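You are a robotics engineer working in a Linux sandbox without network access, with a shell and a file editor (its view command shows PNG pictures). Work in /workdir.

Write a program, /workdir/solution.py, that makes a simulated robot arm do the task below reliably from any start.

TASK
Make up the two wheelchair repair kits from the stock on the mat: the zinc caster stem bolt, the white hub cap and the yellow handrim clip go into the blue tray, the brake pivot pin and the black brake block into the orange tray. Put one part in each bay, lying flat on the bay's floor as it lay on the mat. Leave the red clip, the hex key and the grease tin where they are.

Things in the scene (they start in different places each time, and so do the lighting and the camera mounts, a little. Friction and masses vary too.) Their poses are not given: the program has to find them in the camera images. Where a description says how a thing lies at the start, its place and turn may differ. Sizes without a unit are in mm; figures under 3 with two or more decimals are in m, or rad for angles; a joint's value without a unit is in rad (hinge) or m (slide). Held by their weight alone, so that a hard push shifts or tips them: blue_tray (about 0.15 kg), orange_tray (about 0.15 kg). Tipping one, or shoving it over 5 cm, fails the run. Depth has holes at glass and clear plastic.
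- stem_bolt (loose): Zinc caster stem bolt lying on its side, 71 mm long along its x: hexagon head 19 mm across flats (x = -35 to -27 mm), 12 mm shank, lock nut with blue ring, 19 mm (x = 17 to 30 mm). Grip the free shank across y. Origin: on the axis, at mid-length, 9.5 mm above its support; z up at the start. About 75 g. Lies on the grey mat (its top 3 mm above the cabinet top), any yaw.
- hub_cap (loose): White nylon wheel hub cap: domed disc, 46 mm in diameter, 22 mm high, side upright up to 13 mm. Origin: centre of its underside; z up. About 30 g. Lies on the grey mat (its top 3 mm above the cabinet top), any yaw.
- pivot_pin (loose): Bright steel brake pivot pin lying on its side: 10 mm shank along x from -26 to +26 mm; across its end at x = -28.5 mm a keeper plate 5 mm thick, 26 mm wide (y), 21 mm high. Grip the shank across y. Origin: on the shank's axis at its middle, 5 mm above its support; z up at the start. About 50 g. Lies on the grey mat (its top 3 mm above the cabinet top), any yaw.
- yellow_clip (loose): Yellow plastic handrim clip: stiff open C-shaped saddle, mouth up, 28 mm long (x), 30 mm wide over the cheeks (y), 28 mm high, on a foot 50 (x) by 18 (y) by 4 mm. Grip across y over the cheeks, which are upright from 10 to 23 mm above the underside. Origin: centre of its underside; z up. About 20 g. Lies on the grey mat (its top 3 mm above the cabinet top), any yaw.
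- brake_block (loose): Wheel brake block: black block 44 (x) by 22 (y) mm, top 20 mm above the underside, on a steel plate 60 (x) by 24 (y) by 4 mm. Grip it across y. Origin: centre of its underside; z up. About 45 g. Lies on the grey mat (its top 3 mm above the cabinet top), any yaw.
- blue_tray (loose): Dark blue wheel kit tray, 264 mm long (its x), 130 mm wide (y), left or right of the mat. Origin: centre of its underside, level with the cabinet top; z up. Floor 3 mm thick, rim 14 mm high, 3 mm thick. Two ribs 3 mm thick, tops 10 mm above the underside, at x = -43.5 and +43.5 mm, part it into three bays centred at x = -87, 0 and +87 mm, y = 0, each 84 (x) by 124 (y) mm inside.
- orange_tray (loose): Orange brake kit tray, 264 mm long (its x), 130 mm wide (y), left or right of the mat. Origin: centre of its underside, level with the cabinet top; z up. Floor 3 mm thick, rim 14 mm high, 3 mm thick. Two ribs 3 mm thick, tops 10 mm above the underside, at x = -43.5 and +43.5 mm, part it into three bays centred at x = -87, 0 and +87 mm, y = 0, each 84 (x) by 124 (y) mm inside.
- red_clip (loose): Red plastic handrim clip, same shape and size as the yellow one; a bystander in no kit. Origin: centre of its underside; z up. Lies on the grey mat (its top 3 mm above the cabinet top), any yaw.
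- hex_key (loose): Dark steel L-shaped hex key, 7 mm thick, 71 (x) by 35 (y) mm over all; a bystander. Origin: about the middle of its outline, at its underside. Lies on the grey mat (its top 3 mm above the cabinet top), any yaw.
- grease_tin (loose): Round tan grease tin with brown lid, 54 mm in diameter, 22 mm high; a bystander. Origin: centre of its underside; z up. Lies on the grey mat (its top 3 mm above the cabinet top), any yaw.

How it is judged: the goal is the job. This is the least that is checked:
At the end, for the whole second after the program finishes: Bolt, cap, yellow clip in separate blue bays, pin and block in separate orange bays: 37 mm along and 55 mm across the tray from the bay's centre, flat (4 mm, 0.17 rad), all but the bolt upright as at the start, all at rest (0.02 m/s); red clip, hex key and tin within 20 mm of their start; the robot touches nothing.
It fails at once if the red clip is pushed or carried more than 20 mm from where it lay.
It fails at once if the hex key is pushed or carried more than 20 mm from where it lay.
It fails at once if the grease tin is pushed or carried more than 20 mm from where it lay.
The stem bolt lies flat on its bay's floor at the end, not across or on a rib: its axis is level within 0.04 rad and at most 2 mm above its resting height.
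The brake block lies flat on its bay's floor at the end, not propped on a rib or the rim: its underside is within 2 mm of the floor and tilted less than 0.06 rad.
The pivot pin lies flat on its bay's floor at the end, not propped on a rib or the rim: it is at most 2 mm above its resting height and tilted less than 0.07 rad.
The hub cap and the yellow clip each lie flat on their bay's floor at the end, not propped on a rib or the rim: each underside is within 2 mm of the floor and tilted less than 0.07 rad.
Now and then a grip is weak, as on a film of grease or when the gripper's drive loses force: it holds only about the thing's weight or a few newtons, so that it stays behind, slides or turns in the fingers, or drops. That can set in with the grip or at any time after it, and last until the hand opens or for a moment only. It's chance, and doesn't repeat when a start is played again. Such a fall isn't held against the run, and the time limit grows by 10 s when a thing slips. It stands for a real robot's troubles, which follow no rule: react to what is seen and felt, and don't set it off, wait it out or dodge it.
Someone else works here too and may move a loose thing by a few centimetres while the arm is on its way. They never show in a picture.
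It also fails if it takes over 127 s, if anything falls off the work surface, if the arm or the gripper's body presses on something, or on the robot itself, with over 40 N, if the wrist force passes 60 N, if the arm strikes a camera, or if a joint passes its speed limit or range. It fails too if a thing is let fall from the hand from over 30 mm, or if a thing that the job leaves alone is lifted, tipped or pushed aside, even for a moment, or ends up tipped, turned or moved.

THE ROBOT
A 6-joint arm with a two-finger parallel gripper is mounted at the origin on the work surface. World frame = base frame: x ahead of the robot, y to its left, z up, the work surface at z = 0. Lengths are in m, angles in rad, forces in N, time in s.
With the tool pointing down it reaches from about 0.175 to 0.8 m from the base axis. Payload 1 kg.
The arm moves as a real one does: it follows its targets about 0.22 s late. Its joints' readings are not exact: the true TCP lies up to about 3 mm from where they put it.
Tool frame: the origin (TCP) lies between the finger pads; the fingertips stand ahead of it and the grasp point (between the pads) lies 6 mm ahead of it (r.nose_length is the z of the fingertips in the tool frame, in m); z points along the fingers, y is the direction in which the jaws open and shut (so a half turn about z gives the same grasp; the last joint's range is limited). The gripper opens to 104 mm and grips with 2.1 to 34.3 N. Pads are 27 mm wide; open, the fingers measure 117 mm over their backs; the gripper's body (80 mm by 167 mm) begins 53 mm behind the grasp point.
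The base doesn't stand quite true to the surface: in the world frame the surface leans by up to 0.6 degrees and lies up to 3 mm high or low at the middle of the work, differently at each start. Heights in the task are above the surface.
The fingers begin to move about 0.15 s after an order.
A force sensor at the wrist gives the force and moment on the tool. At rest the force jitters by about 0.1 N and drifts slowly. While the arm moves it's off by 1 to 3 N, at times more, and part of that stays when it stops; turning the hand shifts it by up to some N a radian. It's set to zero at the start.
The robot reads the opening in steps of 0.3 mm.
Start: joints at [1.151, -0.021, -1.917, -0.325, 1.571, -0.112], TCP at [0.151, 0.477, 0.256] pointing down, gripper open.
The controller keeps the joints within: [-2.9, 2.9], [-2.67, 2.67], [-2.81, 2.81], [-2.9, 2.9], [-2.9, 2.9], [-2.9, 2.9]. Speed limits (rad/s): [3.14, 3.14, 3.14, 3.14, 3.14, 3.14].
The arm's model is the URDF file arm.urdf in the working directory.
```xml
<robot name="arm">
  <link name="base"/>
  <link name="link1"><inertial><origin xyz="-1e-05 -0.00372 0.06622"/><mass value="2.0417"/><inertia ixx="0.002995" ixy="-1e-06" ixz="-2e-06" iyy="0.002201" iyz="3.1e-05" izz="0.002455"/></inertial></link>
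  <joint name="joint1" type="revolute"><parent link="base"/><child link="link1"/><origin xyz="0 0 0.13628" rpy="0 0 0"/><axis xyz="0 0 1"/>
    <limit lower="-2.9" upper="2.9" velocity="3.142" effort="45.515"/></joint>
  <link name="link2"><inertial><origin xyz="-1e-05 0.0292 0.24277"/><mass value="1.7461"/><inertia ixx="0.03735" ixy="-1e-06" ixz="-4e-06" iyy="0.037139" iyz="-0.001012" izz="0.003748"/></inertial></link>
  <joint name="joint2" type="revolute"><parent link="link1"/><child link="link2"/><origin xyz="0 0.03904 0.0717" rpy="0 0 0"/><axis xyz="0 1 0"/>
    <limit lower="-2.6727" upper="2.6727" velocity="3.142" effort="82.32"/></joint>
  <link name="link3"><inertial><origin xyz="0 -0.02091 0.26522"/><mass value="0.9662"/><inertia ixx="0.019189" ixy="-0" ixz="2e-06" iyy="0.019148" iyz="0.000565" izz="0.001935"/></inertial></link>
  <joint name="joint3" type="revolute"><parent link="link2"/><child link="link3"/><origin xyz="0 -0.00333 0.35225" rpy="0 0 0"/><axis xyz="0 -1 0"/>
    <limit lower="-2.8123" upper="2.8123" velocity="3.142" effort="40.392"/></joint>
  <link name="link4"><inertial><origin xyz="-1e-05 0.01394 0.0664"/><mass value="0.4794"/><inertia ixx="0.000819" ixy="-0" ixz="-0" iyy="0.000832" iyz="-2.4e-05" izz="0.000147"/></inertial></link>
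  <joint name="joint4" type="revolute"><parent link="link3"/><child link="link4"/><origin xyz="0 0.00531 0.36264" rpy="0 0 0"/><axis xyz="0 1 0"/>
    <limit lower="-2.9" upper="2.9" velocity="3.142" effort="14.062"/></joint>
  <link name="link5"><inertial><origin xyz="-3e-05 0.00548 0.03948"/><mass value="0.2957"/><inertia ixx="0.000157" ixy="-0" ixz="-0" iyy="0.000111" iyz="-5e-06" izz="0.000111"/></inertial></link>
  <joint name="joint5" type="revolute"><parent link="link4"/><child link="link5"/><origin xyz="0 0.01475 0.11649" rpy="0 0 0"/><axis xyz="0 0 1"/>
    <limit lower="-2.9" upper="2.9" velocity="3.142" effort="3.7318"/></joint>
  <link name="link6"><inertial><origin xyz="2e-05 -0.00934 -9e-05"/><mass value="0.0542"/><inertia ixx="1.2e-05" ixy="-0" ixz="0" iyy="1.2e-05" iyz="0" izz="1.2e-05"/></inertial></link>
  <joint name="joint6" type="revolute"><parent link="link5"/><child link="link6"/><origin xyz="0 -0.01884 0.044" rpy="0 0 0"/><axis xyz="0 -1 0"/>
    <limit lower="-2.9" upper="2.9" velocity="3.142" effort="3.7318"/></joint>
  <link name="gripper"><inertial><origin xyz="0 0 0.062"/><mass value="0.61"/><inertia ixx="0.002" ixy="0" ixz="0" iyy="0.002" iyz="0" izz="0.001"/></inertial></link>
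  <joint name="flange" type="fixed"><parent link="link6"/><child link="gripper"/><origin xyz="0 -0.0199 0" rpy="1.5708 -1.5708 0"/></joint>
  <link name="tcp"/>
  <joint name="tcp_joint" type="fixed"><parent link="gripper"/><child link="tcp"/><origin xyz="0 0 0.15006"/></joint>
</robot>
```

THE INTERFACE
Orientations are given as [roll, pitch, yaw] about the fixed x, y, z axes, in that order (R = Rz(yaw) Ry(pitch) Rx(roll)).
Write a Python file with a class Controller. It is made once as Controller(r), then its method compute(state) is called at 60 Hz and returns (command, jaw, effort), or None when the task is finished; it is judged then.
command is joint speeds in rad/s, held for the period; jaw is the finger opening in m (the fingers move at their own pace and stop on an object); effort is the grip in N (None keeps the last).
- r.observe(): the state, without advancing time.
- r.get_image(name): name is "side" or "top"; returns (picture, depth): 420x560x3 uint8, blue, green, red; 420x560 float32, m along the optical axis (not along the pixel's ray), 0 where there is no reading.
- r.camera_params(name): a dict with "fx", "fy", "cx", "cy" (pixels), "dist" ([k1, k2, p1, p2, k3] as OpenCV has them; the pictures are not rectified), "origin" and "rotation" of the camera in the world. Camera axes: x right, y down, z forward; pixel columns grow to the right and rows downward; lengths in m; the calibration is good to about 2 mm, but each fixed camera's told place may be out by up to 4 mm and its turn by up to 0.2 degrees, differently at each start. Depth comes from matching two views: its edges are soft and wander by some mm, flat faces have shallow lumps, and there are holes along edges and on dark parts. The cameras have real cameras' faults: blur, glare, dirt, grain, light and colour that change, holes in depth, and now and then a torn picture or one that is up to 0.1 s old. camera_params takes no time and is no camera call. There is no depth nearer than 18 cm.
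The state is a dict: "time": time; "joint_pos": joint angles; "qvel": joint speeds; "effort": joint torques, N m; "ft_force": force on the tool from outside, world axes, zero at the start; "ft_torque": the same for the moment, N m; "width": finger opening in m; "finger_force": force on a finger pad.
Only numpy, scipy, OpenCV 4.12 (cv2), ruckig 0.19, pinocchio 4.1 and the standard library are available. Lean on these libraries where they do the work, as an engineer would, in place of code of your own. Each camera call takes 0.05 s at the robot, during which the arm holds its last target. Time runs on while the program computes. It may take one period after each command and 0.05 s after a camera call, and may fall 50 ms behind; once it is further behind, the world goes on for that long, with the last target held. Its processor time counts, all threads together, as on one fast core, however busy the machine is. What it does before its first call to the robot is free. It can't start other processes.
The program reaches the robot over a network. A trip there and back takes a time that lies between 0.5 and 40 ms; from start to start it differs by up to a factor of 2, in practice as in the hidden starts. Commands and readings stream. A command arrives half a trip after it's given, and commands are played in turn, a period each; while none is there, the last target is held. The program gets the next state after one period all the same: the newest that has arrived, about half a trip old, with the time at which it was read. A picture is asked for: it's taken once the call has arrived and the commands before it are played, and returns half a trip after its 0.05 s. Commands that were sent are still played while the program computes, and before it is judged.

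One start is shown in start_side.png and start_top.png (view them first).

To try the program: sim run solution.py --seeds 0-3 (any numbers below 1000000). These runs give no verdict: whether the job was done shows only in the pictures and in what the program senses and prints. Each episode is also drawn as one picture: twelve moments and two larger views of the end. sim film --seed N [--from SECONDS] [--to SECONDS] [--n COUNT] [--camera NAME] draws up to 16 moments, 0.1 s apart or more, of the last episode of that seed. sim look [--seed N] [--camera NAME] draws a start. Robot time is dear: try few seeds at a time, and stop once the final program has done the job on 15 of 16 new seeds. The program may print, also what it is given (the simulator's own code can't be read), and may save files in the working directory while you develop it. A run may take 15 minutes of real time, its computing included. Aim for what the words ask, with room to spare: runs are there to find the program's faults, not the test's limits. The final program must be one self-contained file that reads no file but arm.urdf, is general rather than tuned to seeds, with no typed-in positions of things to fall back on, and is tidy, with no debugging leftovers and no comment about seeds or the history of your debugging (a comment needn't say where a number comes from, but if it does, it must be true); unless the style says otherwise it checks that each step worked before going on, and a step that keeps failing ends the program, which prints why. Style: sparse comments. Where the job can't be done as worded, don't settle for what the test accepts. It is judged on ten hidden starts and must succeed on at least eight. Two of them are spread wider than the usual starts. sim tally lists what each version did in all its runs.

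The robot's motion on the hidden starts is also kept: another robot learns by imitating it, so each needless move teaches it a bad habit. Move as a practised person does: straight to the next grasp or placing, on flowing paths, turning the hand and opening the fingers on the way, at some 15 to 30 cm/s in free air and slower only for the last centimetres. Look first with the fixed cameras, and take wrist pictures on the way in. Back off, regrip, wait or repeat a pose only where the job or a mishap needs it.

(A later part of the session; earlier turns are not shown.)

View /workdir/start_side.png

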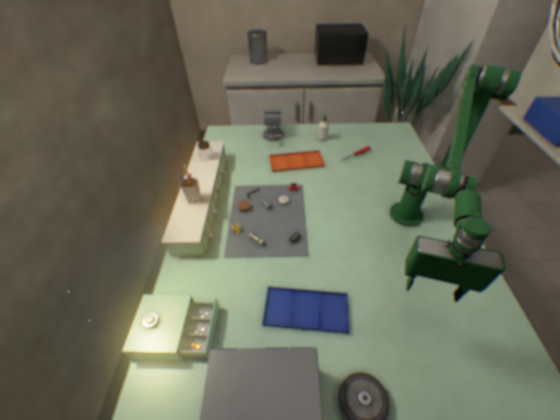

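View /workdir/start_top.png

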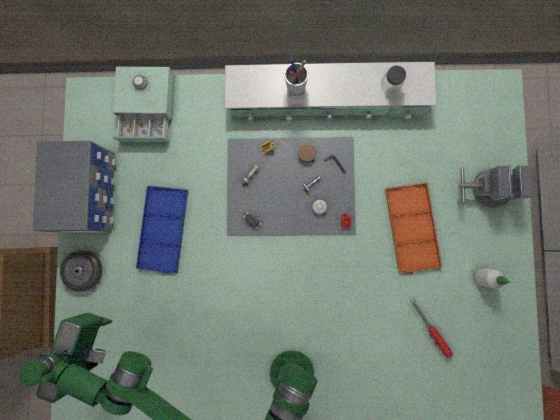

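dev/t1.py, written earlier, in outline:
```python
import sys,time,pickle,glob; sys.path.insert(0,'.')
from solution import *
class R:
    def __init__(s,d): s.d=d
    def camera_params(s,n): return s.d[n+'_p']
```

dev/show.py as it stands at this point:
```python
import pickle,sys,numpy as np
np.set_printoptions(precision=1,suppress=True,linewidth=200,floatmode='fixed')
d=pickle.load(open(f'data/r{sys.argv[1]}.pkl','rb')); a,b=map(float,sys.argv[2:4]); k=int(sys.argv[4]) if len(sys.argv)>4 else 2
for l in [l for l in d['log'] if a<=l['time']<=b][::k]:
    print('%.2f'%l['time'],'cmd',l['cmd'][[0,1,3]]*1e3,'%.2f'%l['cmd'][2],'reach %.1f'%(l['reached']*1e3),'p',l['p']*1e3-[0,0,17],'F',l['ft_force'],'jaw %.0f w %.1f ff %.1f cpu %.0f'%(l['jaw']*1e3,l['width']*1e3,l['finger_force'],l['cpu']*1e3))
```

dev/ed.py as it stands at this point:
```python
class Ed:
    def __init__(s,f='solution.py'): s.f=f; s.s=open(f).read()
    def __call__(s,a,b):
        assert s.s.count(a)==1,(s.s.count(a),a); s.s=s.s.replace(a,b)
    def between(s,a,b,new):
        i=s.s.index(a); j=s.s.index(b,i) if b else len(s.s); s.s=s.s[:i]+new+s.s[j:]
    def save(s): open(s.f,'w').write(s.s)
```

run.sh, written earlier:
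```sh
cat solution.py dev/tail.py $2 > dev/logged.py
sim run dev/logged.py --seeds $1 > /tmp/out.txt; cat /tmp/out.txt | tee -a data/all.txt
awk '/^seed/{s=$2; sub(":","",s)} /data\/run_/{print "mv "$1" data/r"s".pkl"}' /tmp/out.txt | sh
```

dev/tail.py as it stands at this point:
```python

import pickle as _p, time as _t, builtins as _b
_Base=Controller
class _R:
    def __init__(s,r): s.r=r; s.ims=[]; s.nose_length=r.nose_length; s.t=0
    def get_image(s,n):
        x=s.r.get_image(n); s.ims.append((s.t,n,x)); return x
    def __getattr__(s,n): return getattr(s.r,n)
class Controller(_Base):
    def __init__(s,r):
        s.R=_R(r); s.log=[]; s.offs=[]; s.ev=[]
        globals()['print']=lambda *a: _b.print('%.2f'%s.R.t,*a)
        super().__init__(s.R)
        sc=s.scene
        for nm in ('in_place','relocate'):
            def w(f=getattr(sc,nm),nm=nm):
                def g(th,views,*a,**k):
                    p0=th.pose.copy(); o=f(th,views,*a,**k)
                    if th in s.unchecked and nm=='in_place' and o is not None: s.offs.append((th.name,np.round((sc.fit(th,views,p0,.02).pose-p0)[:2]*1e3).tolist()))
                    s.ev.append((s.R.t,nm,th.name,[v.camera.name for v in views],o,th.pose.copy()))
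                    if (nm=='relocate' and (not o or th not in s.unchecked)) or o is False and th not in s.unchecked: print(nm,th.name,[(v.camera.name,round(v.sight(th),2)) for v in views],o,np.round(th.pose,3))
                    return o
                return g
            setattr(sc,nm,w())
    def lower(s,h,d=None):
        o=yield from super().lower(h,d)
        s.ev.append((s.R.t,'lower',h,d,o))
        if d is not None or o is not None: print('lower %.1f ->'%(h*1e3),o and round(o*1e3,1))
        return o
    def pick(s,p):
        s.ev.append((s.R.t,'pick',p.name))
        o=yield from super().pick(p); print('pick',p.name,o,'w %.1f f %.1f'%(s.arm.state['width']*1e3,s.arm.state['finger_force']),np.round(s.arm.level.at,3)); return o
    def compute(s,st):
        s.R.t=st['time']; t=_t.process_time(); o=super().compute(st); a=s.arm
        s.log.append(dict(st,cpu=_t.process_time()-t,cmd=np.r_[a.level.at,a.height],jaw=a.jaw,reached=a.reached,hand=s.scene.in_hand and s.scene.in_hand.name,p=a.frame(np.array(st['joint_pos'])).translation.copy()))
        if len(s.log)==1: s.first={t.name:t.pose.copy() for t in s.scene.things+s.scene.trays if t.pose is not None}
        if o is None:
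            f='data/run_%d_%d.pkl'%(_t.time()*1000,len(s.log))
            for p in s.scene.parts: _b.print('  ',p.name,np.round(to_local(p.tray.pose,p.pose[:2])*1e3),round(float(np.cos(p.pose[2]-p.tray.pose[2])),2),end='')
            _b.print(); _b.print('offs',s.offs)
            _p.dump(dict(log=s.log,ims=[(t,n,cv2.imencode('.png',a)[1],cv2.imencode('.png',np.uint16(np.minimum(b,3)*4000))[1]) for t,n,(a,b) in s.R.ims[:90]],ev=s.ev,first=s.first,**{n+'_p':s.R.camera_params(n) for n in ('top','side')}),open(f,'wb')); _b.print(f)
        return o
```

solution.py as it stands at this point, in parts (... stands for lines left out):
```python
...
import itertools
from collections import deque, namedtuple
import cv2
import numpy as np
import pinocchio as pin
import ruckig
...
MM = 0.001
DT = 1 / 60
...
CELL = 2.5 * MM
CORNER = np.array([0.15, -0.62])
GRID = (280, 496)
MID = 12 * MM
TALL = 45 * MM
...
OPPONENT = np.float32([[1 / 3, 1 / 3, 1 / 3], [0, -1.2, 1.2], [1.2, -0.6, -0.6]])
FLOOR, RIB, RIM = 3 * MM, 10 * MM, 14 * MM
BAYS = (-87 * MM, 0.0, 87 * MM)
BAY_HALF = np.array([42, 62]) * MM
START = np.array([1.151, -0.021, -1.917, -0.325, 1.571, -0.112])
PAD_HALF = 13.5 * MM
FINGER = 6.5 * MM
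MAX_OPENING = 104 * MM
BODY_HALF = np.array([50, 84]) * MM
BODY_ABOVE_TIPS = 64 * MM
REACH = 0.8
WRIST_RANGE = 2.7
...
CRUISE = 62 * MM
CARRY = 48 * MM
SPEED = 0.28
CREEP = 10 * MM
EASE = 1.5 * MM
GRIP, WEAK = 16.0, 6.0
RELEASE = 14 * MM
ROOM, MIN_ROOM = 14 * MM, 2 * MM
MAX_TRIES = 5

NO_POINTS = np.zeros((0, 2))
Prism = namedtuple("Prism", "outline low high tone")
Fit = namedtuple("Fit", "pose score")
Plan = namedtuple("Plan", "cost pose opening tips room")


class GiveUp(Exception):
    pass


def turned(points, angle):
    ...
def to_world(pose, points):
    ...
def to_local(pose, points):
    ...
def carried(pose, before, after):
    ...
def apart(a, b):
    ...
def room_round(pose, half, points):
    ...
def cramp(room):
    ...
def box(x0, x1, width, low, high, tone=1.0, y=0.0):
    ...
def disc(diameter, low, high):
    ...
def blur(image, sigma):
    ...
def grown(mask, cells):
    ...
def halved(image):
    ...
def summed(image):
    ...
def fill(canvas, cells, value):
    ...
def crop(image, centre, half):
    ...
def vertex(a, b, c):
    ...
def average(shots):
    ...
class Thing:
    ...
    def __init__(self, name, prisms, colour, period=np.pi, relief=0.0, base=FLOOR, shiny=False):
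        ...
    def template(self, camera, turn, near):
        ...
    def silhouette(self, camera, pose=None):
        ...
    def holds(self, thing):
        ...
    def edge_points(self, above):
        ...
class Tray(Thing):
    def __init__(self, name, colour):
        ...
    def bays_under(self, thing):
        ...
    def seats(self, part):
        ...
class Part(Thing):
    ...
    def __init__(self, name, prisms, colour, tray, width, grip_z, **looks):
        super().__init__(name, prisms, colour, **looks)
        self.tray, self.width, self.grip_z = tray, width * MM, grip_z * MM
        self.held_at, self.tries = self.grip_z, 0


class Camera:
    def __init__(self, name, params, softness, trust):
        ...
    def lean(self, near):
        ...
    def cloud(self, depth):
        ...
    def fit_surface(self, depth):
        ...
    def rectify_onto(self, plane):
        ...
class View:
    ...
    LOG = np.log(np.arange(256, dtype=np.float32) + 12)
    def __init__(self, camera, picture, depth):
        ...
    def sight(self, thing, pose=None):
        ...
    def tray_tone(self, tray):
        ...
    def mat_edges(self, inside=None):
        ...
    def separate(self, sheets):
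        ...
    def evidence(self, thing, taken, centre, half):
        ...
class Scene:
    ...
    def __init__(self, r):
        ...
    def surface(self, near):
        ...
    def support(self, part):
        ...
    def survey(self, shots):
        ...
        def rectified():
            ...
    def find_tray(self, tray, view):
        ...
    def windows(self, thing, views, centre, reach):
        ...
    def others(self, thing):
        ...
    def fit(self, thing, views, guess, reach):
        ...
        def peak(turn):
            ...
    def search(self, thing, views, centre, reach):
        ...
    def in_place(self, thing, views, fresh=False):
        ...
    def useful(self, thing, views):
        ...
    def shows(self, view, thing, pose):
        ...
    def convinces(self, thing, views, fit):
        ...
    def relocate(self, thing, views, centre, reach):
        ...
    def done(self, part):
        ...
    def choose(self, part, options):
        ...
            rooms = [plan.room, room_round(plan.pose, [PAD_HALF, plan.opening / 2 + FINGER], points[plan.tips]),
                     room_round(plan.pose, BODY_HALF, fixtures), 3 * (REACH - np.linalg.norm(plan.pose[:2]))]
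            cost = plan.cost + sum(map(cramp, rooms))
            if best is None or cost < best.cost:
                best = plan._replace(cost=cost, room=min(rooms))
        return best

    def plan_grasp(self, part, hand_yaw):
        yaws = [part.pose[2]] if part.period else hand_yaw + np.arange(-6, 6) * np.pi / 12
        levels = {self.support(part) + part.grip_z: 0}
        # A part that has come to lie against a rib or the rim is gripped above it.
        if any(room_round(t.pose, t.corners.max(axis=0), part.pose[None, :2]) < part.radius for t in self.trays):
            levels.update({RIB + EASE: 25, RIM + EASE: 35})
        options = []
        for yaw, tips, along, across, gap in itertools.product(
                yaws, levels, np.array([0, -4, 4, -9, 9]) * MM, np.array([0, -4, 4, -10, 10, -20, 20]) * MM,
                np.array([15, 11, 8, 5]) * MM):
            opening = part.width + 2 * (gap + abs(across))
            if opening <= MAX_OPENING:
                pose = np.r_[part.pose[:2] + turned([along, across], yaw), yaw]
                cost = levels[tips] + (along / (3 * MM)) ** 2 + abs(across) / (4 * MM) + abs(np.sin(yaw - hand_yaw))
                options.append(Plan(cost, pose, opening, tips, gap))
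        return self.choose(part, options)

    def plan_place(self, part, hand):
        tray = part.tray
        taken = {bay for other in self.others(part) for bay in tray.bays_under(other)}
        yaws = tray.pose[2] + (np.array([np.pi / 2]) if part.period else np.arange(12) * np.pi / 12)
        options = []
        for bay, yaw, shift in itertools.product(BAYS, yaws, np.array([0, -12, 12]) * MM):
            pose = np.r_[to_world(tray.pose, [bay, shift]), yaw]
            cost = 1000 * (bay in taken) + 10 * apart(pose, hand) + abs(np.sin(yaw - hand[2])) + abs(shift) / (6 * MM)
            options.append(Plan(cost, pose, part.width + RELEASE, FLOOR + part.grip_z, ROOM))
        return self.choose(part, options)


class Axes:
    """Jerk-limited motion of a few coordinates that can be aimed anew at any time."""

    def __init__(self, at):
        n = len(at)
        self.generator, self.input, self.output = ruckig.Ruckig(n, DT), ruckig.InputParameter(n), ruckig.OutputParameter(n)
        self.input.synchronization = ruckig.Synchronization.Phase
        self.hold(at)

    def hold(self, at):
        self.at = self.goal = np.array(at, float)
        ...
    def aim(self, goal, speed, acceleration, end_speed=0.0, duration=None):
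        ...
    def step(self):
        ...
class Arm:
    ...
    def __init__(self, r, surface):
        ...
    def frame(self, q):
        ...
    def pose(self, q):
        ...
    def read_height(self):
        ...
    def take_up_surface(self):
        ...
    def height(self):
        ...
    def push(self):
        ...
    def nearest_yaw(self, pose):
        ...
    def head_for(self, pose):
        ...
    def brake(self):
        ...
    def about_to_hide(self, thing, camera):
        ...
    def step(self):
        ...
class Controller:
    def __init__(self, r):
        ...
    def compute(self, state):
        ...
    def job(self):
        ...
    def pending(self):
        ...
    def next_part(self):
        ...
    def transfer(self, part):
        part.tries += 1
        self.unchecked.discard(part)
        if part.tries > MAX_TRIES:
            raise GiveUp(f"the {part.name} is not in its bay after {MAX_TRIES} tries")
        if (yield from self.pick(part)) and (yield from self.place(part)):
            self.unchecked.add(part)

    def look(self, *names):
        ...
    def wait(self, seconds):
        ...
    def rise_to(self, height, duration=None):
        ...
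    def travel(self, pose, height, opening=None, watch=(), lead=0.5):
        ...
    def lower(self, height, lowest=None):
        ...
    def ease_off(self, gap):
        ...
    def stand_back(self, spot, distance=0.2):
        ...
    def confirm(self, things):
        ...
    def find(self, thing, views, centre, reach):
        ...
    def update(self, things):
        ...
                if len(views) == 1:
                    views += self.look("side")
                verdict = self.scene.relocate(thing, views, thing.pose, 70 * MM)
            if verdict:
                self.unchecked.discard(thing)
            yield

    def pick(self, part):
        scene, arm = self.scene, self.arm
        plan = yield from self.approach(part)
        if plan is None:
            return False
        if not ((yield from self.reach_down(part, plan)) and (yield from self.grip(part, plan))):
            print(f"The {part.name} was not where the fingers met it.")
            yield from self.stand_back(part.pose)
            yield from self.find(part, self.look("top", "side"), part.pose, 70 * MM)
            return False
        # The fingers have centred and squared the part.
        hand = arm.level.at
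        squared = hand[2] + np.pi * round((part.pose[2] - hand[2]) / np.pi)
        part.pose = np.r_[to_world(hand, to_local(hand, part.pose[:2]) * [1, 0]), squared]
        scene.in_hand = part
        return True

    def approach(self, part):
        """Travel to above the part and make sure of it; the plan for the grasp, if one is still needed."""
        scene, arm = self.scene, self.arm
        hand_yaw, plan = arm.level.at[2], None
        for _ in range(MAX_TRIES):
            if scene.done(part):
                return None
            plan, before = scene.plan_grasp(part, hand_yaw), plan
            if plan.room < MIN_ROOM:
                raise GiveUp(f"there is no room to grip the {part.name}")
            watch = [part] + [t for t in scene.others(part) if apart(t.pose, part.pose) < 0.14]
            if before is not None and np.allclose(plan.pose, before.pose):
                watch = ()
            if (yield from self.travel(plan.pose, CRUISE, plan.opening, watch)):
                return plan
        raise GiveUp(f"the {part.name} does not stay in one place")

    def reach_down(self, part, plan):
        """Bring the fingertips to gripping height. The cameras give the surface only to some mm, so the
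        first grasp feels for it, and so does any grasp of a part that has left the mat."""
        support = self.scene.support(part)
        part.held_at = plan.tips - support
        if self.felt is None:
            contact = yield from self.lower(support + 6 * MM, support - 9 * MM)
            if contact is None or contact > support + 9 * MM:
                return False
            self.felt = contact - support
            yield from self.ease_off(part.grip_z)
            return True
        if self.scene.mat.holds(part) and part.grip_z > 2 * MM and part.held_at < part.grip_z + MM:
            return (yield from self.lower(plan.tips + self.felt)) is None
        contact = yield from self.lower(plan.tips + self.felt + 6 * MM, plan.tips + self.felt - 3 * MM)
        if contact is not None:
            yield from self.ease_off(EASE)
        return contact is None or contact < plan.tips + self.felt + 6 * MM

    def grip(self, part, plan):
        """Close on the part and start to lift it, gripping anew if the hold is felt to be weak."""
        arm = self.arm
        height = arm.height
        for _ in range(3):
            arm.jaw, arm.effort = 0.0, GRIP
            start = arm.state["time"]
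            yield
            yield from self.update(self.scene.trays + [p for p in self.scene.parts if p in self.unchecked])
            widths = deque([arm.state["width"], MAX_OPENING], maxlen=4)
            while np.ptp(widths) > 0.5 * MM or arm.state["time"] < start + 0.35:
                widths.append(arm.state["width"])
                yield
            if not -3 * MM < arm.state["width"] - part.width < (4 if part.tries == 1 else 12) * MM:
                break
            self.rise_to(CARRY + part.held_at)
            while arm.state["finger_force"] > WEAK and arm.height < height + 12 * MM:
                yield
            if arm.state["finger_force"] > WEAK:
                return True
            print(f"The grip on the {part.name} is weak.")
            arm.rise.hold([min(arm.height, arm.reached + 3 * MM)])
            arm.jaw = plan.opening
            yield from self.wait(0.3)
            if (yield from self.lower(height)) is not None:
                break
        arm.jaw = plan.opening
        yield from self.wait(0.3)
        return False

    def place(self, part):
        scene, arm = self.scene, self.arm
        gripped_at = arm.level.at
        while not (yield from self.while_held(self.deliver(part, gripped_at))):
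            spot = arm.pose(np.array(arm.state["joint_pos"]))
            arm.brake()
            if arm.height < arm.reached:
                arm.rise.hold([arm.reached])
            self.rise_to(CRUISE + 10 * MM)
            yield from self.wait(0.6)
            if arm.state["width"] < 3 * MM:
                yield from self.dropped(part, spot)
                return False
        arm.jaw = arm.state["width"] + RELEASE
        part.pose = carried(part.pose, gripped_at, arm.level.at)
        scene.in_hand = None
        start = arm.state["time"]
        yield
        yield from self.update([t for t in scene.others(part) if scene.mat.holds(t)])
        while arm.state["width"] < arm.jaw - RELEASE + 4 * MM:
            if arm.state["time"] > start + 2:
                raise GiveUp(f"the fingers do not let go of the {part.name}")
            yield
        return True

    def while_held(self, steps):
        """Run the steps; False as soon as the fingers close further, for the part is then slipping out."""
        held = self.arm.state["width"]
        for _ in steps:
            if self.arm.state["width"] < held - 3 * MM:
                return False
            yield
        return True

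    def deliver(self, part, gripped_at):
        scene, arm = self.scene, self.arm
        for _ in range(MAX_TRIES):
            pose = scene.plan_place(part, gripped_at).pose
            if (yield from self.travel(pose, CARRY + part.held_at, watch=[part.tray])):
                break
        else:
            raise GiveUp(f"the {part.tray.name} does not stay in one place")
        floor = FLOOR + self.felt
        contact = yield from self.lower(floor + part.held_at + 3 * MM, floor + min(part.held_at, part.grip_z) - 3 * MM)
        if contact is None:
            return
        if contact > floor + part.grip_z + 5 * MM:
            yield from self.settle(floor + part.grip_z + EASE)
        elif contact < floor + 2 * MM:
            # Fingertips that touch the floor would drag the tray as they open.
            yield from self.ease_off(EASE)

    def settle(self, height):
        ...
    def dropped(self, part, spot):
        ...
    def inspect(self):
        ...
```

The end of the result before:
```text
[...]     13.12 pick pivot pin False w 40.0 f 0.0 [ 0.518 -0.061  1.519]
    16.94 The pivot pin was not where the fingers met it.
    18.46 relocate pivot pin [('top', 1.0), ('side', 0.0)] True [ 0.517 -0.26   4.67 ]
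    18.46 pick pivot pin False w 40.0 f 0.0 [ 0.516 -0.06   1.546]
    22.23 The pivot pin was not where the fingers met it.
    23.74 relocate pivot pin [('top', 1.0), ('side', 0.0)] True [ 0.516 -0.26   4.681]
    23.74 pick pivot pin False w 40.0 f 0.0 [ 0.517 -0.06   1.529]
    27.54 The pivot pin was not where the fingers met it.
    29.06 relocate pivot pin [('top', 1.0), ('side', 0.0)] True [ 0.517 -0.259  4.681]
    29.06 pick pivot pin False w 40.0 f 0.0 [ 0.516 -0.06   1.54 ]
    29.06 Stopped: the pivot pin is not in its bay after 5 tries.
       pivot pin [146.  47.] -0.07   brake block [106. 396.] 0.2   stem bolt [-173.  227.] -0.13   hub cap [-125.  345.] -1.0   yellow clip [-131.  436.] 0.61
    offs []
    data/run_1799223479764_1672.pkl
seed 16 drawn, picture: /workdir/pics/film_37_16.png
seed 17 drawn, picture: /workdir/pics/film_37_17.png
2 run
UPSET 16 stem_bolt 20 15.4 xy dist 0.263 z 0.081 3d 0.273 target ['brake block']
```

```bash
cd /workdir; cat > dev/im.py <<'E'
import sys; sys.path.insert(0,'dev')
from t1 import *
def load(s):
    d=pickle.load(open(f'data/r{s}.pkl','rb')); d['ims']=[(t,n,(cv2.imdecode(a,1),np.float32(cv2.imdecode(b,-1))/4000)) for t,n,a,b in d['ims']]
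    sc=Scene(R(d)); sc.survey({n:[x for t,m,x in d['ims'][:6] if m==n] for n in ('top','side')}); return d,sc
if __name__=='__main__':
    d,sc=load(sys.argv[1]); out=[]
    for a in sys.argv[2:]:
        T,x,y=map(float,a.split(','))
        for e in d['ev']:
            if e[1] in('relocate','in_place') and e[0]<=T+.01: [t for t in sc.things+sc.trays if t.name==e[2]][0].pose=e[5]
        row=[]
        for n in ('top','side'):
            t,_,im=min([i for i in d['ims'] if i[1]==n],key=lambda i:abs(i[0]-T)); v=View(sc.cameras[n],*im); i,j=np.int32((np.array([x,y])-CORNER)/CELL); sl=(slice(i-35,i+35),slice(j-35,j+35))
            row.append(overlay(sc,v,6,sl)); th=sc.things; sc.things=[]; row.append(overlay(sc,v,6,sl)); sc.things=th
        out.append(np.hstack(row))
    cv2.imwrite('pics/a.png',np.vstack(out))
E
python3 dev/im.py 17 13.12,.517,-.26; grep -A40 "seed 17" /tmp/out.txt | grep lower; python3 dev/show.py 17 10.5 11.7 4; python3 dev/show.py 16 4.2 5.8 3
```

View /workdir/pics/a.png

```text
    5.22 lower 9.0 -> 4.3
    10.52 lower 22.8 -> 14.4
    15.85 lower 22.8 -> 14.6
    21.16 lower 22.8 -> 14.6
    26.46 lower 22.8 -> 14.4
10.50 cmd [ 517.9 -261.5   12.1] 1.52 reach 14.4 p [ 518.5 -261.7   13.6] F [-0.5  0.1  1.3] jaw 40 w 40.0 ff 0.6 cpu 0
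10.57 cmd [ 517.9 -261.5   17.4] 1.52 reach 13.7 p [ 518.7 -261.9   13.4] F [-0.4 -0.1  3.1] jaw 40 w 40.0 ff 1.4 cpu 0
10.63 cmd [ 517.9 -261.5   17.4] 1.52 reach 13.8 p [ 518.6 -261.9   13.4] F [-0.3 -0.2  2.8] jaw 40 w 40.0 ff 1.3 cpu 0
10.70 cmd [ 517.9 -261.5   17.4] 1.52 reach 15.3 p [ 518.4 -261.7   13.5] F [ 0.3 -0.5  1.5] jaw 40 w 40.0 ff 0.6 cpu 0
10.77 cmd [ 517.9 -261.5   17.4] 1.52 reach 16.2 p [ 518.1 -261.5   13.8] F [0.2 0.1 0.4] jaw 40 w 40.0 ff 0.1 cpu 0
10.83 cmd [ 517.9 -261.5   15.9] 1.52 reach 16.7 p [ 517.9 -261.4   14.2] F [-0.2 -0.2  0.2] jaw 0 w 40.0 ff 0.0 cpu 26
10.95 cmd [ 517.9 -261.5   15.9] 1.52 reach 17.0 p [ 518.0 -261.4   14.7] F [-0.3 -0.2  0.0] jaw 0 w 40.0 ff 0.0 cpu 0
11.02 cmd [ 517.9 -261.5   15.9] 1.52 reach 16.7 p [ 518.0 -261.4   14.7] F [ 0.0 -0.1  0.1] jaw 0 w 33.7 ff 0.0 cpu 0
11.08 cmd [ 517.9 -261.5   15.9] 1.52 reach 16.3 p [ 518.1 -261.5   14.8] F [ 0.1 -0.0  0.2] jaw 0 w 17.8 ff 0.0 cpu 0
11.15 cmd [ 517.9 -261.5   15.9] 1.52 reach 16.1 p [ 518.2 -261.6   14.9] F [ 0.0 -0.1  0.1] jaw 0 w 4.7 ff 0.0 cpu 0
11.22 cmd [ 517.9 -261.5   15.9] 1.52 reach 16.0 p [ 518.2 -261.5   14.9] F [ 0.0 -0.1  0.3] jaw 0 w 1.1 ff 0.0 cpu 0
11.28 cmd [ 517.9 -261.5   15.9] 1.52 reach 16.0 p [ 518.2 -261.5   14.9] F [-0.1 -0.2  0.1] jaw 0 w 0.5 ff 0.0 cpu 0
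11.35 cmd [ 517.9 -261.5   15.9] 1.52 reach 15.9 p [ 518.2 -261.5   14.9] F [-0.2 -0.2  0.1] jaw 40 w 0.5 ff 0.0 cpu 0
11.42 cmd [ 517.9 -261.5   15.9] 1.52 reach 15.9 p [ 518.1 -261.5   14.9] F [ 0.0 -0.4  0.2] jaw 40 w 0.5 ff 0.0 cpu 0
11.48 cmd [ 517.9 -261.5   15.9] 1.52 reach 15.9 p [ 518.1 -261.5   14.8] F [-0.1 -0.1  0.1] jaw 40 w 3.8 ff 0.0 cpu 0
11.55 cmd [ 517.9 -261.5   15.9] 1.52 reach 15.9 p [ 518.1 -261.5   14.8] F [-0.0 -0.2  0.1] jaw 40 w 18.1 ff 0.0 cpu 0
11.62 cmd [ 517.9 -261.5   15.9] 1.52 reach 15.9 p [ 518.1 -261.5   14.8] F [-0.2 -0.1  0.0] jaw 40 w 33.4 ff 0.0 cpu 0
11.68 cmd [ 517.9 -261.5   16.9] 1.52 reach 15.9 p [ 518.1 -261.5   14.8] F [ 0.0 -0.2  0.1] jaw 40 w 38.4 ff 0.0 cpu 0
4.20 cmd [481.9 151.0   6.7] -0.31 reach 7.1 p [481.9 151.1   7.1] F [-1.2  0.9 -0.0] jaw 0 w 22.2 ff 0.0 cpu 0
4.25 cmd [481.9 151.0   6.7] -0.31 reach 6.9 p [481.9 151.5   7.1] F [-2.3  1.7  0.6] jaw 0 w 9.6 ff 8.8 cpu 0
4.30 cmd [481.9 151.0   6.7] -0.31 reach 6.9 p [481.8 151.4   7.1] F [-1.4  1.1 -0.1] jaw 0 w 9.6 ff 16.0 cpu 0
4.35 cmd [481.9 151.0   6.8] -0.31 reach 6.8 p [481.9 151.4   7.1] F [-1.3  1.2 -0.2] jaw 0 w 9.6 ff 16.0 cpu 0
4.40 cmd [481.9 151.0   7.7] -0.31 reach 6.8 p [481.9 151.4   7.1] F [-1.4  1.1 -0.4] jaw 0 w 9.6 ff 16.0 cpu 0
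4.45 cmd [481.9 151.0  10.2] -0.31 reach 6.7 p [481.9 151.3   7.2] F [-1.3  0.9 -0.4] jaw 0 w 9.6 ff 8.9 cpu 0
4.50 cmd [481.9 151.0   9.7] -0.31 reach 6.8 p [482.1 151.1   7.5] F [-1.5  0.8 -0.4] jaw 40 w 9.9 ff 1.9 cpu 0
4.55 cmd [481.9 151.0   9.7] -0.31 reach 7.4 p [482.3 151.1   8.4] F [-1.0  0.9  0.0] jaw 40 w 9.9 ff 1.4 cpu 0
4.60 cmd [481.9 151.0   9.7] -0.31 reach 8.2 p [482.3 151.1   9.0] F [-1.2  0.3 -0.3] jaw 40 w 9.9 ff 1.3 cpu 0
4.65 cmd [481.9 151.0   9.7] -0.31 reach 8.8 p [482.3 151.1   9.5] F [-1.5  0.6 -0.0] jaw 40 w 13.2 ff 0.0 cpu 0
4.70 cmd [481.9 151.0   9.7] -0.31 reach 9.1 p [482.3 151.1   9.9] F [-1.4  0.5  0.1] jaw 40 w 23.6 ff 0.0 cpu 0
4.75 cmd [481.9 151.0   9.7] -0.31 reach 9.3 p [482.2 151.1  10.1] F [-1.6  0.9 -0.1] jaw 40 w 34.0 ff 0.0 cpu 0
4.80 cmd [481.9 151.0   9.7] -0.31 reach 9.5 p [482.2 151.1  10.2] F [-1.2  0.5  0.0] jaw 40 w 37.8 ff 0.0 cpu 0
4.85 cmd [481.9 151.0   9.2] -0.31 reach 9.5 p [482.2 151.1  10.3] F [-1.2  0.6 -0.2] jaw 40 w 39.2 ff 0.0 cpu 0
4.90 cmd [481.9 151.0   8.2] -0.31 reach 9.6 p [482.2 151.1  10.3] F [-1.3  0.6 -0.1] jaw 40 w 39.7 ff 0.0 cpu 1
4.95 cmd [481.9 151.0   7.3] -0.31 reach 9.6 p [482.2 151.1  10.3] F [-1.3  0.4  0.1] jaw 40 w 40.0 ff 0.0 cpu 0
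5.00 cmd [481.9 151.0   6.8] -0.31 reach 9.3 p [482.2 151.1  10.3] F [-1.4  0.5 -0.3] jaw 40 w 40.0 ff 0.0 cpu 0
5.05 cmd [481.9 151.0   6.7] -0.31 reach 8.8 p [482.4 151.1  10.4] F [-1.1  0.5 -0.0] jaw 40 w 40.0 ff 0.0 cpu 0
5.10 cmd [481.9 151.0   6.7] -0.31 reach 8.2 p [482.5 151.1  10.1] F [-1.1  0.9 -0.3] jaw 0 w 40.0 ff 0.0 cpu 25
5.20 cmd [481.9 151.0   6.7] -0.31 reach 7.7 p [482.4 151.2   9.1] F [-1.4  1.0  0.1] jaw 0 w 40.0 ff 0.0 cpu 1
5.25 cmd [481.9 151.0   6.7] -0.31 reach 7.4 p [482.4 151.1   8.7] F [-1.3  1.0  0.1] jaw 0 w 38.9 ff 0.0 cpu 0
5.30 cmd [481.9 151.0   6.7] -0.31 reach 7.1 p [482.4 151.1   8.4] F [-1.1  0.9  0.1] jaw 0 w 30.4 ff 0.0 cpu 0
5.35 cmd [481.9 151.0   6.7] -0.31 reach 7.0 p [482.3 151.2   8.1] F [-1.2  1.0  0.2] jaw 0 w 17.8 ff 0.0 cpu 0
5.40 cmd [481.9 151.0   6.7] -0.31 reach 6.9 p [482.4 151.1   8.0] F [-1.2  0.8  0.5] jaw 0 w 9.6 ff 16.0 cpu 0
5.45 cmd [481.9 151.0   6.7] -0.31 reach 6.8 p [482.4 151.2   8.0] F [-1.3  0.8  1.3] jaw 0 w 9.6 ff 16.0 cpu 0
5.50 cmd [481.9 151.0   7.0] -0.31 reach 6.8 p [482.5 151.2   8.0] F [-1.4  0.8  1.6] jaw 0 w 9.6 ff 16.0 cpu 0
5.55 cmd [481.9 151.0   8.3] -0.31 reach 6.7 p [482.5 151.2   8.0] F [-1.5  0.5  1.9] jaw 0 w 9.6 ff 16.0 cpu 0
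5.60 cmd [481.9 151.0  11.5] -0.31 reach 6.7 p [482.4 151.2   7.9] F [-0.8  0.9  0.9] jaw 0 w 9.6 ff 8.9 cpu 0
5.65 cmd [481.9 151.0   9.7] -0.31 reach 7.0 p [482.3 151.2   7.8] F [-1.0  1.0  0.8] jaw 40 w 9.9 ff 3.9 cpu 0
5.70 cmd [481.9 151.0   9.7] -0.31 reach 7.8 p [481.9 151.1   7.7] F [-0.8  0.8 -0.2] jaw 40 w 9.9 ff 3.6 cpu 0
5.75 cmd [481.9 151.0   9.7] -0.31 reach 8.6 p [481.7 151.0   7.9] F [-1.1  1.0 -0.2] jaw 40 w 9.9 ff 3.5 cpu 0
5.80 cmd [481.9 151.0   9.7] -0.31 reach 9.0 p [481.8 151.1   8.4] F [-1.2  0.9  0.1] jaw 40 w 13.2 ff 0.0 cpu 0
```

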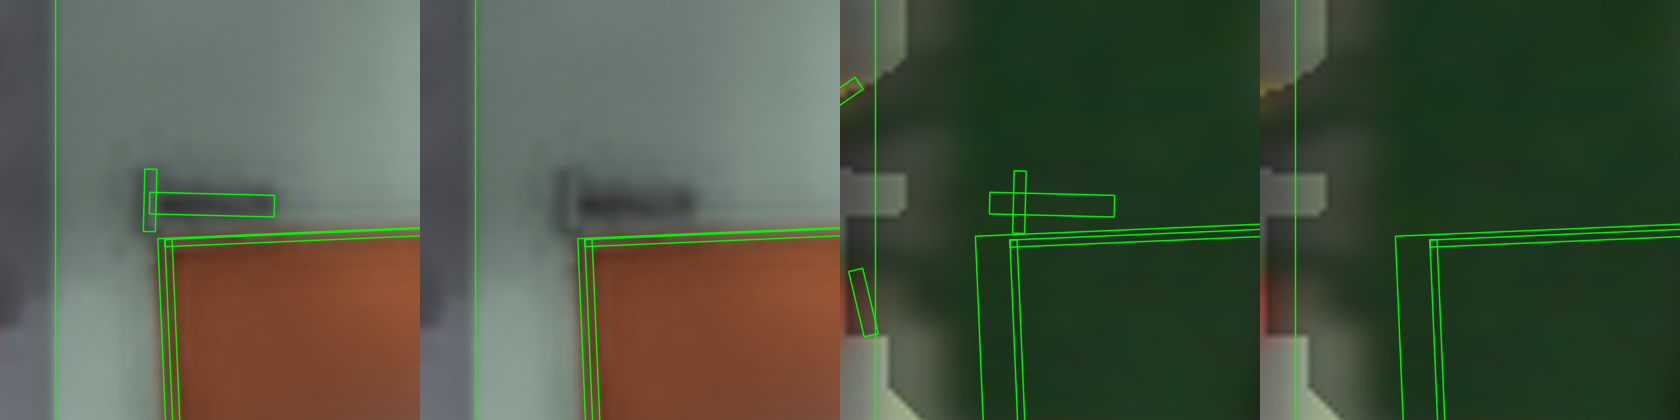

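```bash
cd /workdir; python3 - <<'E'
import sys; sys.path.insert(0,'dev')
from ed import Ed
rep=Ed()
rep('"cost pose opening tips room")','"cost pose opening tips lengthwise room")')
rep("        self.held_at, self.tries = self.grip_z, 0\n","""        self.length = np.ptp(self.corners[:, 0])
        self.tries, self.misses = 0, []
""")
rep.between("    def plan_grasp(self","class Axes",'''    def plan_grasp(self, part, hand_yaw):
        """Across the part at its usual height; where it is hemmed in, end to end or above the tray's walls."""
        usual = self.support(part) + part.grip_z
        ways = {(usual, False): 0}
        if part.period:
            ways[usual, True] = 12
        if any(room_round(t.pose, t.corners.max(axis=0), part.pose[None, :2]) < part.radius for t in self.trays):
            ways.update({(RIB + EASE, False): 40, (RIM + EASE, False): 50})
        options = []
        for (tips, lengthwise), extra in ways.items():
            extra += 10 * part.misses.count((tips, lengthwise)) ** 2
            span = part.length if lengthwise else part.width
            yaws = [part.pose[2] + lengthwise * np.pi / 2] if part.period else hand_yaw + np.arange(-6, 6) * np.pi / 12
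            for yaw, along, across, gap in itertools.product(yaws, ALONG, ACROSS, GAPS):
                opening = span + 2 * (gap + abs(across))
                if opening <= MAX_OPENING and (part.period or not along):
                    pose = np.r_[part.pose[:2] + turned([along, across], yaw), yaw]
                    cost = extra + (along / (3 * MM)) ** 2 + abs(across) / (4 * MM) + abs(np.sin(yaw - hand_yaw))
                    options.append(Plan(cost, pose, opening, tips, lengthwise, gap))
        return self.choose(part, options)

    def plan_place(self, part, grasp, width):
        """A free bay, with the part's length across the tray."""
        tray = part.tray
        taken = {bay for other in self.others(part) for bay in tray.bays_under(other)}
        turns = [0.0 if grasp.lengthwise else np.pi / 2] if part.period else np.arange(12) * np.pi / 12
        options = []
        for bay, turn, shift in itertools.product(BAYS, turns, (0, -12 * MM, 12 * MM)):
            pose = np.r_[to_world(tray.pose, [bay, shift]), tray.pose[2] + turn]
            cost = 10 * apart(pose, grasp.pose) + abs(np.sin(pose[2] - grasp.pose[2])) + abs(shift) / (6 * MM)
            options.append(Plan(cost + 1000 * (bay in taken), pose, width + RELEASE, FLOOR + part.grip_z, False, ROOM))
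        return self.choose(part, options)


''')
rep("MAX_TRIES = 5\n","""MAX_TRIES = 6

# A grasp may be set off along or across the pads, and with a smaller gap to the part, to miss a neighbour.
ALONG = np.array([0, -4, 4, -8, 8]) * MM
ACROSS = np.array([0, -4, 4, -10, 10, -20, 20]) * MM
GAPS = np.array([15, 11, 8, 5]) * MM
""")
rep('''        if (yield from self.pick(part)) and (yield from self.place(part)):
''','''        grasp = yield from self.pick(part)
        if grasp and (yield from self.place(part, grasp)):
''')
rep.between("    def pick(self","    def approach",'''    def pick(self, part):
        """The grasp that holds the part, or None."""
        scene, arm = self.scene, self.arm
        plan = yield from self.approach(part)
        if plan is None:
            return None
        if not ((yield from self.reach_down(part, plan)) and (yield from self.grip(part, plan))):
            print(f"The fingers got no hold of the {part.name}.")
            part.misses.append((plan.tips, plan.lengthwise))
            yield from self.stand_back(part.pose)
            yield from self.find(part, self.look("top", "side"), part.pose, 70 * MM)
            return None
        # The fingers have centred and squared the part.
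        hand = arm.level.at
        yaw = hand[2] + plan.lengthwise * np.pi / 2
        yaw += np.pi * round((part.pose[2] - yaw) / np.pi)
        part.pose = np.r_[to_world(hand, to_local(hand, part.pose[:2]) * [1, 0]), yaw]
        scene.in_hand = part
        return plan._replace(pose=hand)

''')
rep.between("    def reach_down(self","    def while_held",'''    def reach_down(self, part, plan):
        """Bring the fingertips to gripping height. The cameras give the surface only to some mm, so the
        first grasp feels for it; a flat part or one that has left the mat is also neared by feel."""
        support = self.scene.support(part)
        if self.felt is None:
            contact = yield from self.lower(support + 6 * MM, support - 9 * MM)
            if contact is None or contact > support + 8 * MM:
                return False
            self.felt = contact - support
            yield from self.ease_off(plan.tips - support)
            return True
        tips = plan.tips + self.felt
        if self.scene.mat.holds(part) and part.grip_z > 2 * MM and plan.room > 7 * MM:
            return (yield from self.lower(tips)) is None
        contact = yield from self.lower(max(tips + 4 * MM, (RIM + self.felt + MM) * (plan.room < 7 * MM)), tips - 2 * MM)
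        if contact is not None:
            yield from self.ease_off(EASE)
        return contact is None or contact < tips + 4 * MM

    def grip(self, part, plan):
        """Close on the part and start to lift it, gripping anew if the hold is felt to be weak."""
        arm = self.arm
        height = arm.height
        if plan.lengthwise:
            least, most = 0.5 * part.length, part.length + 3 * MM
        else:
            least, most = part.width - 3 * MM, part.width + (12 if part.misses else 4) * MM
        for _ in range(MAX_TRIES):
            arm.jaw, arm.effort = 0.0, GRIP
            start = arm.state["time"]
            yield
            yield from self.update(self.scene.trays + [p for p in self.scene.parts if p in self.unchecked])
            widths = deque([0.0, MAX_OPENING], maxlen=4)
            while np.ptp(widths) > 0.5 * MM or arm.state["time"] < start + 0.35:
                widths.append(arm.state["width"])
                yield
            if not least < arm.state["width"] < most:
                break
            self.rise_to(self.carry_height(part, plan))
            while arm.state["finger_force"] > WEAK and arm.height < height + 12 * MM:
                yield
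            if arm.state["finger_force"] > WEAK:
                return True
            print(f"The grip on the {part.name} is weak.")
            arm.rise.hold([height])
            arm.jaw = plan.opening
            yield from self.wait(0.35)
        arm.jaw = plan.opening
        yield from self.wait(0.3)
        return False

    def carry_height(self, part, grasp):
        return CARRY + grasp.tips - self.scene.support(part)

    def place(self, part, grasp):
        scene, arm = self.scene, self.arm
        while not (yield from self.while_held(self.deliver(part, grasp))):
            spot = arm.pose(np.array(arm.state["joint_pos"]))
            arm.brake()
            if arm.height < arm.reached:
                arm.rise.hold([arm.reached])
            self.rise_to(CRUISE + 10 * MM)
            yield from self.wait(0.6)
            if arm.state["width"] < 3 * MM:
                yield from self.dropped(part, spot)
                return False
        width = arm.state["width"]
        arm.jaw = min(width + RELEASE, MAX_OPENING)
        part.pose = carried(part.pose, grasp.pose, arm.level.at)
        scene.in_hand = None
        start = arm.state["time"]
        yield
        yield from self.update([t for t in scene.others(part) if scene.mat.holds(t)])
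        while arm.state["width"] < width + 4 * MM:
            if arm.state["time"] > start + 2:
                raise GiveUp(f"the fingers do not let go of the {part.name}")
            yield
        return True

''')
rep.between("    def deliver(self","        if contact is None:\n            return\n",'''    def deliver(self, part, grasp):
        scene, arm = self.scene, self.arm
        height = self.carry_height(part, grasp)
        for _ in range(MAX_TRIES):
            plan = scene.plan_place(part, grasp, arm.state["width"])
            if (yield from self.travel(plan.pose, height, watch=[part.tray])):
                break
        else:
            raise GiveUp(f"the {part.tray.name} does not stay in one place")
        floor = FLOOR + self.felt
        contact = yield from self.lower(floor + height - CARRY + 3 * MM, floor + part.grip_z - 4 * MM)
''')
rep.save()
t=Ed('dev/tail.py')
t("print('pick',p.name,o,","print('pick',p.name,o and (round(o.room*1e3),round(o.tips*1e3),o.lengthwise),")
t.save()
E
cat > dev/drop.py <<'E'

_Logged=Controller
class Controller(_Logged):
    def __init__(s,r):
        super().__init__(r); s.rng=np.random.default_rng(); s.did=set(); s.near=None; s.until=-1
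    def compute(s,st):
        o=super().compute(st); p=s.scene.in_hand; a=s.arm
        if o is None: return o
        if p is not None and p.name not in s.did:
            if s.near is None: s.near=s.rng.uniform(.015,.085)
            if apart(a.level.at,p.pose)>.05 and apart(a.level.at,a.level.goal)<s.near:
                s.did.add(p.name); s.near=None; s.until=st['time']+.1; s.w=st['width']+.004; print('INJECT',p.name,np.round(a.level.at,3))
        return (o[0],s.w,o[2]) if st['time']<s.until else o
E
sh dev/run.sh 17-19 dev/drop.py
```

```text
seed 17: ran (72.08 s, 2.42 s of it while the program computed)
  peaks (forces smoothed over 0.04 s; joint_speed as a share of its limit): {'wrist_N': 6.39, 'joint_speed': 0.46}
  printed:
    5.08 lower 9.0 -> 4.3
    6.01 pick pivot pin (15, 5, False) w 9.6 f 16.0 [ 0.679 -0.15   0.614]
    7.03 INJECT pivot pin [ 0.51  -0.272  1.384]
    7.94 The pivot pin slipped from the fingers.
    7.94 relocate pivot pin [('top', 1.0), ('side', 1.0)] True [ 0.522 -0.277  4.589]
    11.04 pick brake block (15, 10, False) w 21.9 f 16.0 [0.461 0.088 1.416]
    12.68 INJECT brake block [ 0.459 -0.275  1.597]
    13.59 The brake block slipped from the fingers.
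    13.59 relocate brake block [('top', 0.92), ('side', 1.0)] True [ 0.462 -0.28   1.826]
    16.79 pick stem bolt (11, 6, False) w 11.5 f 15.9 [0.621 0.064 1.383]
    17.73 INJECT stem bolt [0.564 0.241 1.486]
    18.66 The stem bolt slipped from the fingers.
    18.66 relocate stem bolt [('top', 1.0), ('side', 0.01)] True [0.554 0.232 1.491]
    20.80 lower 20.8 -> 15.0
    21.73 pick stem bolt (15, 16, False) w 11.5 f 16.0 [0.554 0.232 1.491]
    23.33 lower 19.8 -> 16.4
    27.38 pick hub cap (15, 7, False) w 44.9 f 16.0 [ 0.566 -0.051  1.517]
    28.70 INJECT hub cap [0.481 0.229 2.562]
    29.68 The hub cap slipped from the fingers.
    29.68 relocate hub cap [('top', 1.0), ('side', 0.0)] True [0.489 0.222 0.   ]
    31.98 lower 20.8 -> None
    32.66 The fingers got no hold of the hub cap.
    35.39 relocate hub cap [('top', 1.0), ('side', 1.0)] True [0.489 0.223 0.   ]
    35.39 pick hub cap None w 75.9 f 0.0 [ 0.489  0.022 -0.229]
    38.02 lower 20.8 -> None
    38.70 The fingers got no hold of the hub cap.
    40.22 relocate hub cap [('top', 1.0), ('side', 1.0)] True [0.49  0.223 0.   ]
    40.22 pick hub cap None w 75.9 f 0.0 [ 0.489  0.023 -0.229]
    42.86 lower 20.8 -> None
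    43.54 The fingers got no hold of the hub cap.
    45.06 relocate hub cap [('top', 1.0), ('side', 1.0)] True [0.491 0.223 0.   ]
    45.06 pick hub cap None w 75.9 f 0.0 [ 0.49   0.023 -0.229]
    47.66 lower 20.8 -> None
    48.34 The fingers got no hold of the hub cap.
    49.86 relocate hub cap [('top', 1.0), ('side', 1.0)] True [0.493 0.223 0.   ]
    49.86 pick hub cap None w 75.9 f 0.0 [ 0.491  0.023 -0.229]
    52.24 pick yellow clip (15, 9, False) w 29.9 f 16.0 [ 0.567 -0.142 -0.965]
    53.88 INJECT yellow clip [ 0.477  0.229 -1.518]
    54.83 The yellow clip slipped from the fingers.
    54.83 relocate yellow clip [('top', 1.0), ('side', 0.01)] True [0.457 0.256 0.475]
    59.10 lower 14.8 -> None
    59.68 pick brake block (8, 10, False) w 21.9 f 16.0 [ 0.462 -0.28  -1.315]
    61.67 lower 13.8 -> 7.4
    65.69 lower 16.3 -> 1.3
    66.56 pick pivot pin (6, 2, True) w 56.7 f 16.0 [ 0.53  -0.278 -0.123]
    68.63 lower 8.8 -> 5.0
    69.17 Stopped: there is no room to grip the hub cap.
       pivot pin [-8.  0.] -0.0   brake block [87. -0.] 0.0   stem bolt [-85.   0.] 0.01   hub cap [-37.  75.] -1.0   yellow clip [ 0. 45.] -0.86
    offs [('stem bolt', [-2.0, -0.0]), ('brake block', [-0.0, -3.0])]
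    data/run_1799223819272_3913.pkl
seed 18: ran (72.22 s, 1.99 s of it while the program computed)
  peaks (forces smoothed over 0.04 s; joint_speed as a share of its limit): {'wrist_N': 12.07, 'joint_speed': 0.51}; upsets: ['stem_bolt was moved 35 mm at 2.7 s']
  printed:
    4.86 lower 9.0 -> 6.4
    5.78 pick pivot pin (15, 5, False) w 9.6 f 16.0 [ 0.643 -0.131  0.155]
    7.39 INJECT pivot pin [0.628 0.246 1.37 ]
    8.21 lower 10.9 -> 20.3
    9.43 in_place stem bolt [('top', 1.0)] False [0.585 0.072 0.423]
    9.43 relocate stem bolt [('top', 1.0), ('side', 0.5)] True [0.615 0.09  0.458]
    11.86 in_place orange tray [('top', 1.0)] False [0.538 0.315 0.031]
    11.86 relocate orange tray [('top', 1.0), ('side', 1.0)] True [0.531 0.337 0.247]
    12.38 pick brake block (15, 10, False) w 21.9 f 16.0 [0.63  0.007 1.213]
    13.69 INJECT brake block [0.546 0.287 1.726]
    14.62 The brake block slipped from the fingers.
    14.62 relocate brake block [('top', 0.96), ('side', 0.07)] True [0.539 0.308 1.818]
    16.58 lower 16.9 -> None
    17.18 pick brake block (11, 10, False) w 21.9 f 15.8 [0.539 0.308 1.818]
    19.17 lower 15.9 -> 9.0
    22.05 pick stem bolt (15, 6, False) w 11.5 f 16.0 [0.615 0.09  0.458]
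    23.68 INJECT stem bolt [ 0.578 -0.266  1.327]
    24.61 The stem bolt slipped from the fingers.
    24.61 relocate stem bolt [('top', 1.0), ('side', 1.0)] False [0.615 0.09  0.458]
    26.07 relocate stem bolt [('top', 1.0), ('side', 0.0)] True [ 0.577 -0.273  1.321]
    28.69 lower 13.4 -> None
    29.29 pick stem bolt (11, 6, False) w 11.5 f 16.0 [ 0.577 -0.273  1.321]
    31.18 lower 12.4 -> 6.6
    34.75 pick hub cap (15, 7, False) w 44.9 f 16.0 [0.481 0.033 1.403]
    35.90 INJECT hub cap [ 0.487 -0.214  0.379]
    36.83 The hub cap slipped from the fingers.
    36.83 relocate hub cap [('top', 0.9), ('side', 1.0)] True [ 0.483 -0.216  0.   ]
    39.09 lower 22.9 -> None
    39.77 The fingers got no hold of the hub cap.
    41.29 relocate hub cap [('top', 1.0), ('side', 0.0)] True [ 0.483 -0.214  0.   ]
    41.29 pick hub cap None w 75.9 f 0.0 [ 0.483 -0.016 -0.01 ]
    43.88 lower 22.9 -> None
    44.57 The fingers got no hold of the hub cap.
    46.08 relocate hub cap [('top', 1.0), ('side', 0.0)] True [ 0.483 -0.214  0.   ]
    46.08 pick hub cap None w 75.9 f 0.0 [ 0.483 -0.014 -0.01 ]
    48.68 lower 22.9 -> None
    49.38 The fingers got no hold of the hub cap.
    50.90 relocate hub cap [('top', 1.0), ('side', 0.0)] True [ 0.482 -0.216  0.   ]
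    50.90 pick hub cap None w 75.9 f 0.0 [ 0.483 -0.014 -0.01 ]
    53.53 lower 22.9 -> None
    54.22 The fingers got no hold of the hub cap.
    55.73 relocate hub cap [('top', 1.0), ('side', 0.0)] True [ 0.482 -0.215  0.   ]
    55.73 pick hub cap None w 75.9 f 0.0 [ 0.482 -0.016 -0.01 ]
    57.98 pick yellow clip (15, 9, False) w 30.1 f 15.9 [ 0.516  0.119 -0.728]
    59.48 INJECT yellow clip [ 0.493 -0.224 -1.591]
    60.25 lower 15.4 -> 24.8
    66.22 lower 18.4 -> None
    66.82 pick pivot pin (4, 2, False) w 9.6 f 16.0 [ 0.633  0.27  -1.674]
    68.83 lower 10.9 -> 4.4
    69.43 Stopped: there is no room to grip the hub cap.
       pivot pin [87.  8.] 0.0   brake block [2. 3.] 0.1   stem bolt [ 1. -0.] 0.02   hub cap [105. -66.] -0.99   yellow clip [ 83. -11.] 0.03
    offs [('pivot pin', [-4.0, 17.0]), ('brake block', [1.0, 4.0]), ('stem bolt', [-1.0, 0.0]), ('yellow clip', [5.0, 10.0])]
    data/run_1799223830225_3938.pkl
seed 19: ran (56.28 s, 1.33 s of it while the program computed)
  peaks (forces smoothed over 0.04 s; joint_speed as a share of its limit): {'wrist_N': 6.89, 'joint_speed': 0.53}
  printed:
    4.96 lower 9.0 -> 4.9
    5.84 pick pivot pin (15, 5, False) w 9.6 f 16.0 [ 0.586 -0.154  0.423]
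    8.03 INJECT pivot pin [0.484 0.349 1.533]
    8.94 The pivot pin slipped from the fingers.
    8.94 relocate pivot pin [('top', 1.0), ('side', 1.0)] False [ 0.586 -0.154  3.564]
    10.39 relocate pivot pin [('top', 1.0), ('side', 1.0)] True [0.482 0.353 4.706]
    12.87 pick brake block (15, 10, False) w 21.9 f 16.0 [ 0.549 -0.052  0.201]
    14.55 INJECT brake block [0.412 0.318 1.411]
    15.47 The brake block slipped from the fingers.
    15.47 relocate brake block [('top', 1.0), ('side', 0.17)] True [0.409 0.332 1.294]
    17.69 lower 21.4 -> None
    18.29 pick brake block (15, 16, False) w 22.2 f 16.1 [0.409 0.332 1.294]
    20.32 lower 20.4 -> 13.1
    23.60 pick stem bolt (15, 6, False) w 11.5 f 16.0 [0.676 0.139 2.322]
    25.82 INJECT stem bolt [ 0.612 -0.385  1.466]
    26.75 The stem bolt slipped from the fingers.
    26.75 relocate stem bolt [('top', 1.0), ('side', 1.0)] False [0.676 0.139 2.322]
    28.23 relocate stem bolt [('top', 1.0), ('side', 0.0)] True [ 0.617 -0.394  1.433]
    30.74 lower 11.9 -> None
    31.34 pick stem bolt (11, 6, False) w 11.5 f 16.0 [ 0.617 -0.394  1.433]
    33.34 lower 10.9 -> 4.2
    37.41 pick hub cap (15, 7, False) w 45.2 f 16.0 [0.634 0.052 1.402]
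    39.35 INJECT hub cap [ 0.528 -0.38  -0.316]
    40.27 The hub cap slipped from the fingers.
    40.27 relocate hub cap [('top', 1.0), ('side', 1.0)] False [0.634 0.052 1.402]
    41.73 relocate hub cap [('top', 1.0), ('side', 0.0)] True [ 0.529 -0.391  0.   ]
    44.53 pick yellow clip (15, 9, False) w 29.9 f 16.0 [ 0.448  0.125 -1.729]
    46.45 INJECT yellow clip [ 0.437 -0.336 -1.738]
    47.38 The yellow clip slipped from the fingers.
    47.38 relocate yellow clip [('top', 1.0), ('side', 1.0)] True [ 0.441 -0.344  1.409]
    49.83 lower 16.9 -> None
    50.42 pick yellow clip (5, 9, False) w 29.9 f 16.0 [ 0.44  -0.352 -1.733]
    52.39 lower 13.9 -> 7.0
    54.09 Both kits are made up.
       pivot pin [ 90. -21.] -0.02   brake block [ 3. -0.] 0.06   stem bolt [-96.   0.] 0.06   hub cap [ -5. -20.] -0.99   yellow clip [ 80. -10.] 0.07
    offs [('brake block', [3.0, -0.0]), ('stem bolt', [9.0, -2.0]), ('yellow clip', [7.0, 1.0])]
    data/run_1799223788692_3058.pkl
seed 17 drawn, picture: /workdir/pics/film_40_17.png
seed 18 drawn, picture: /workdir/pics/film_40_18.png
seed 19 drawn, picture: /workdir/pics/film_40_19.png
3 run
UPSET 18 stem_bolt 35 2.7 xy dist 0.186 z 0.153 3d 0.234 target ['pivot pin']
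```

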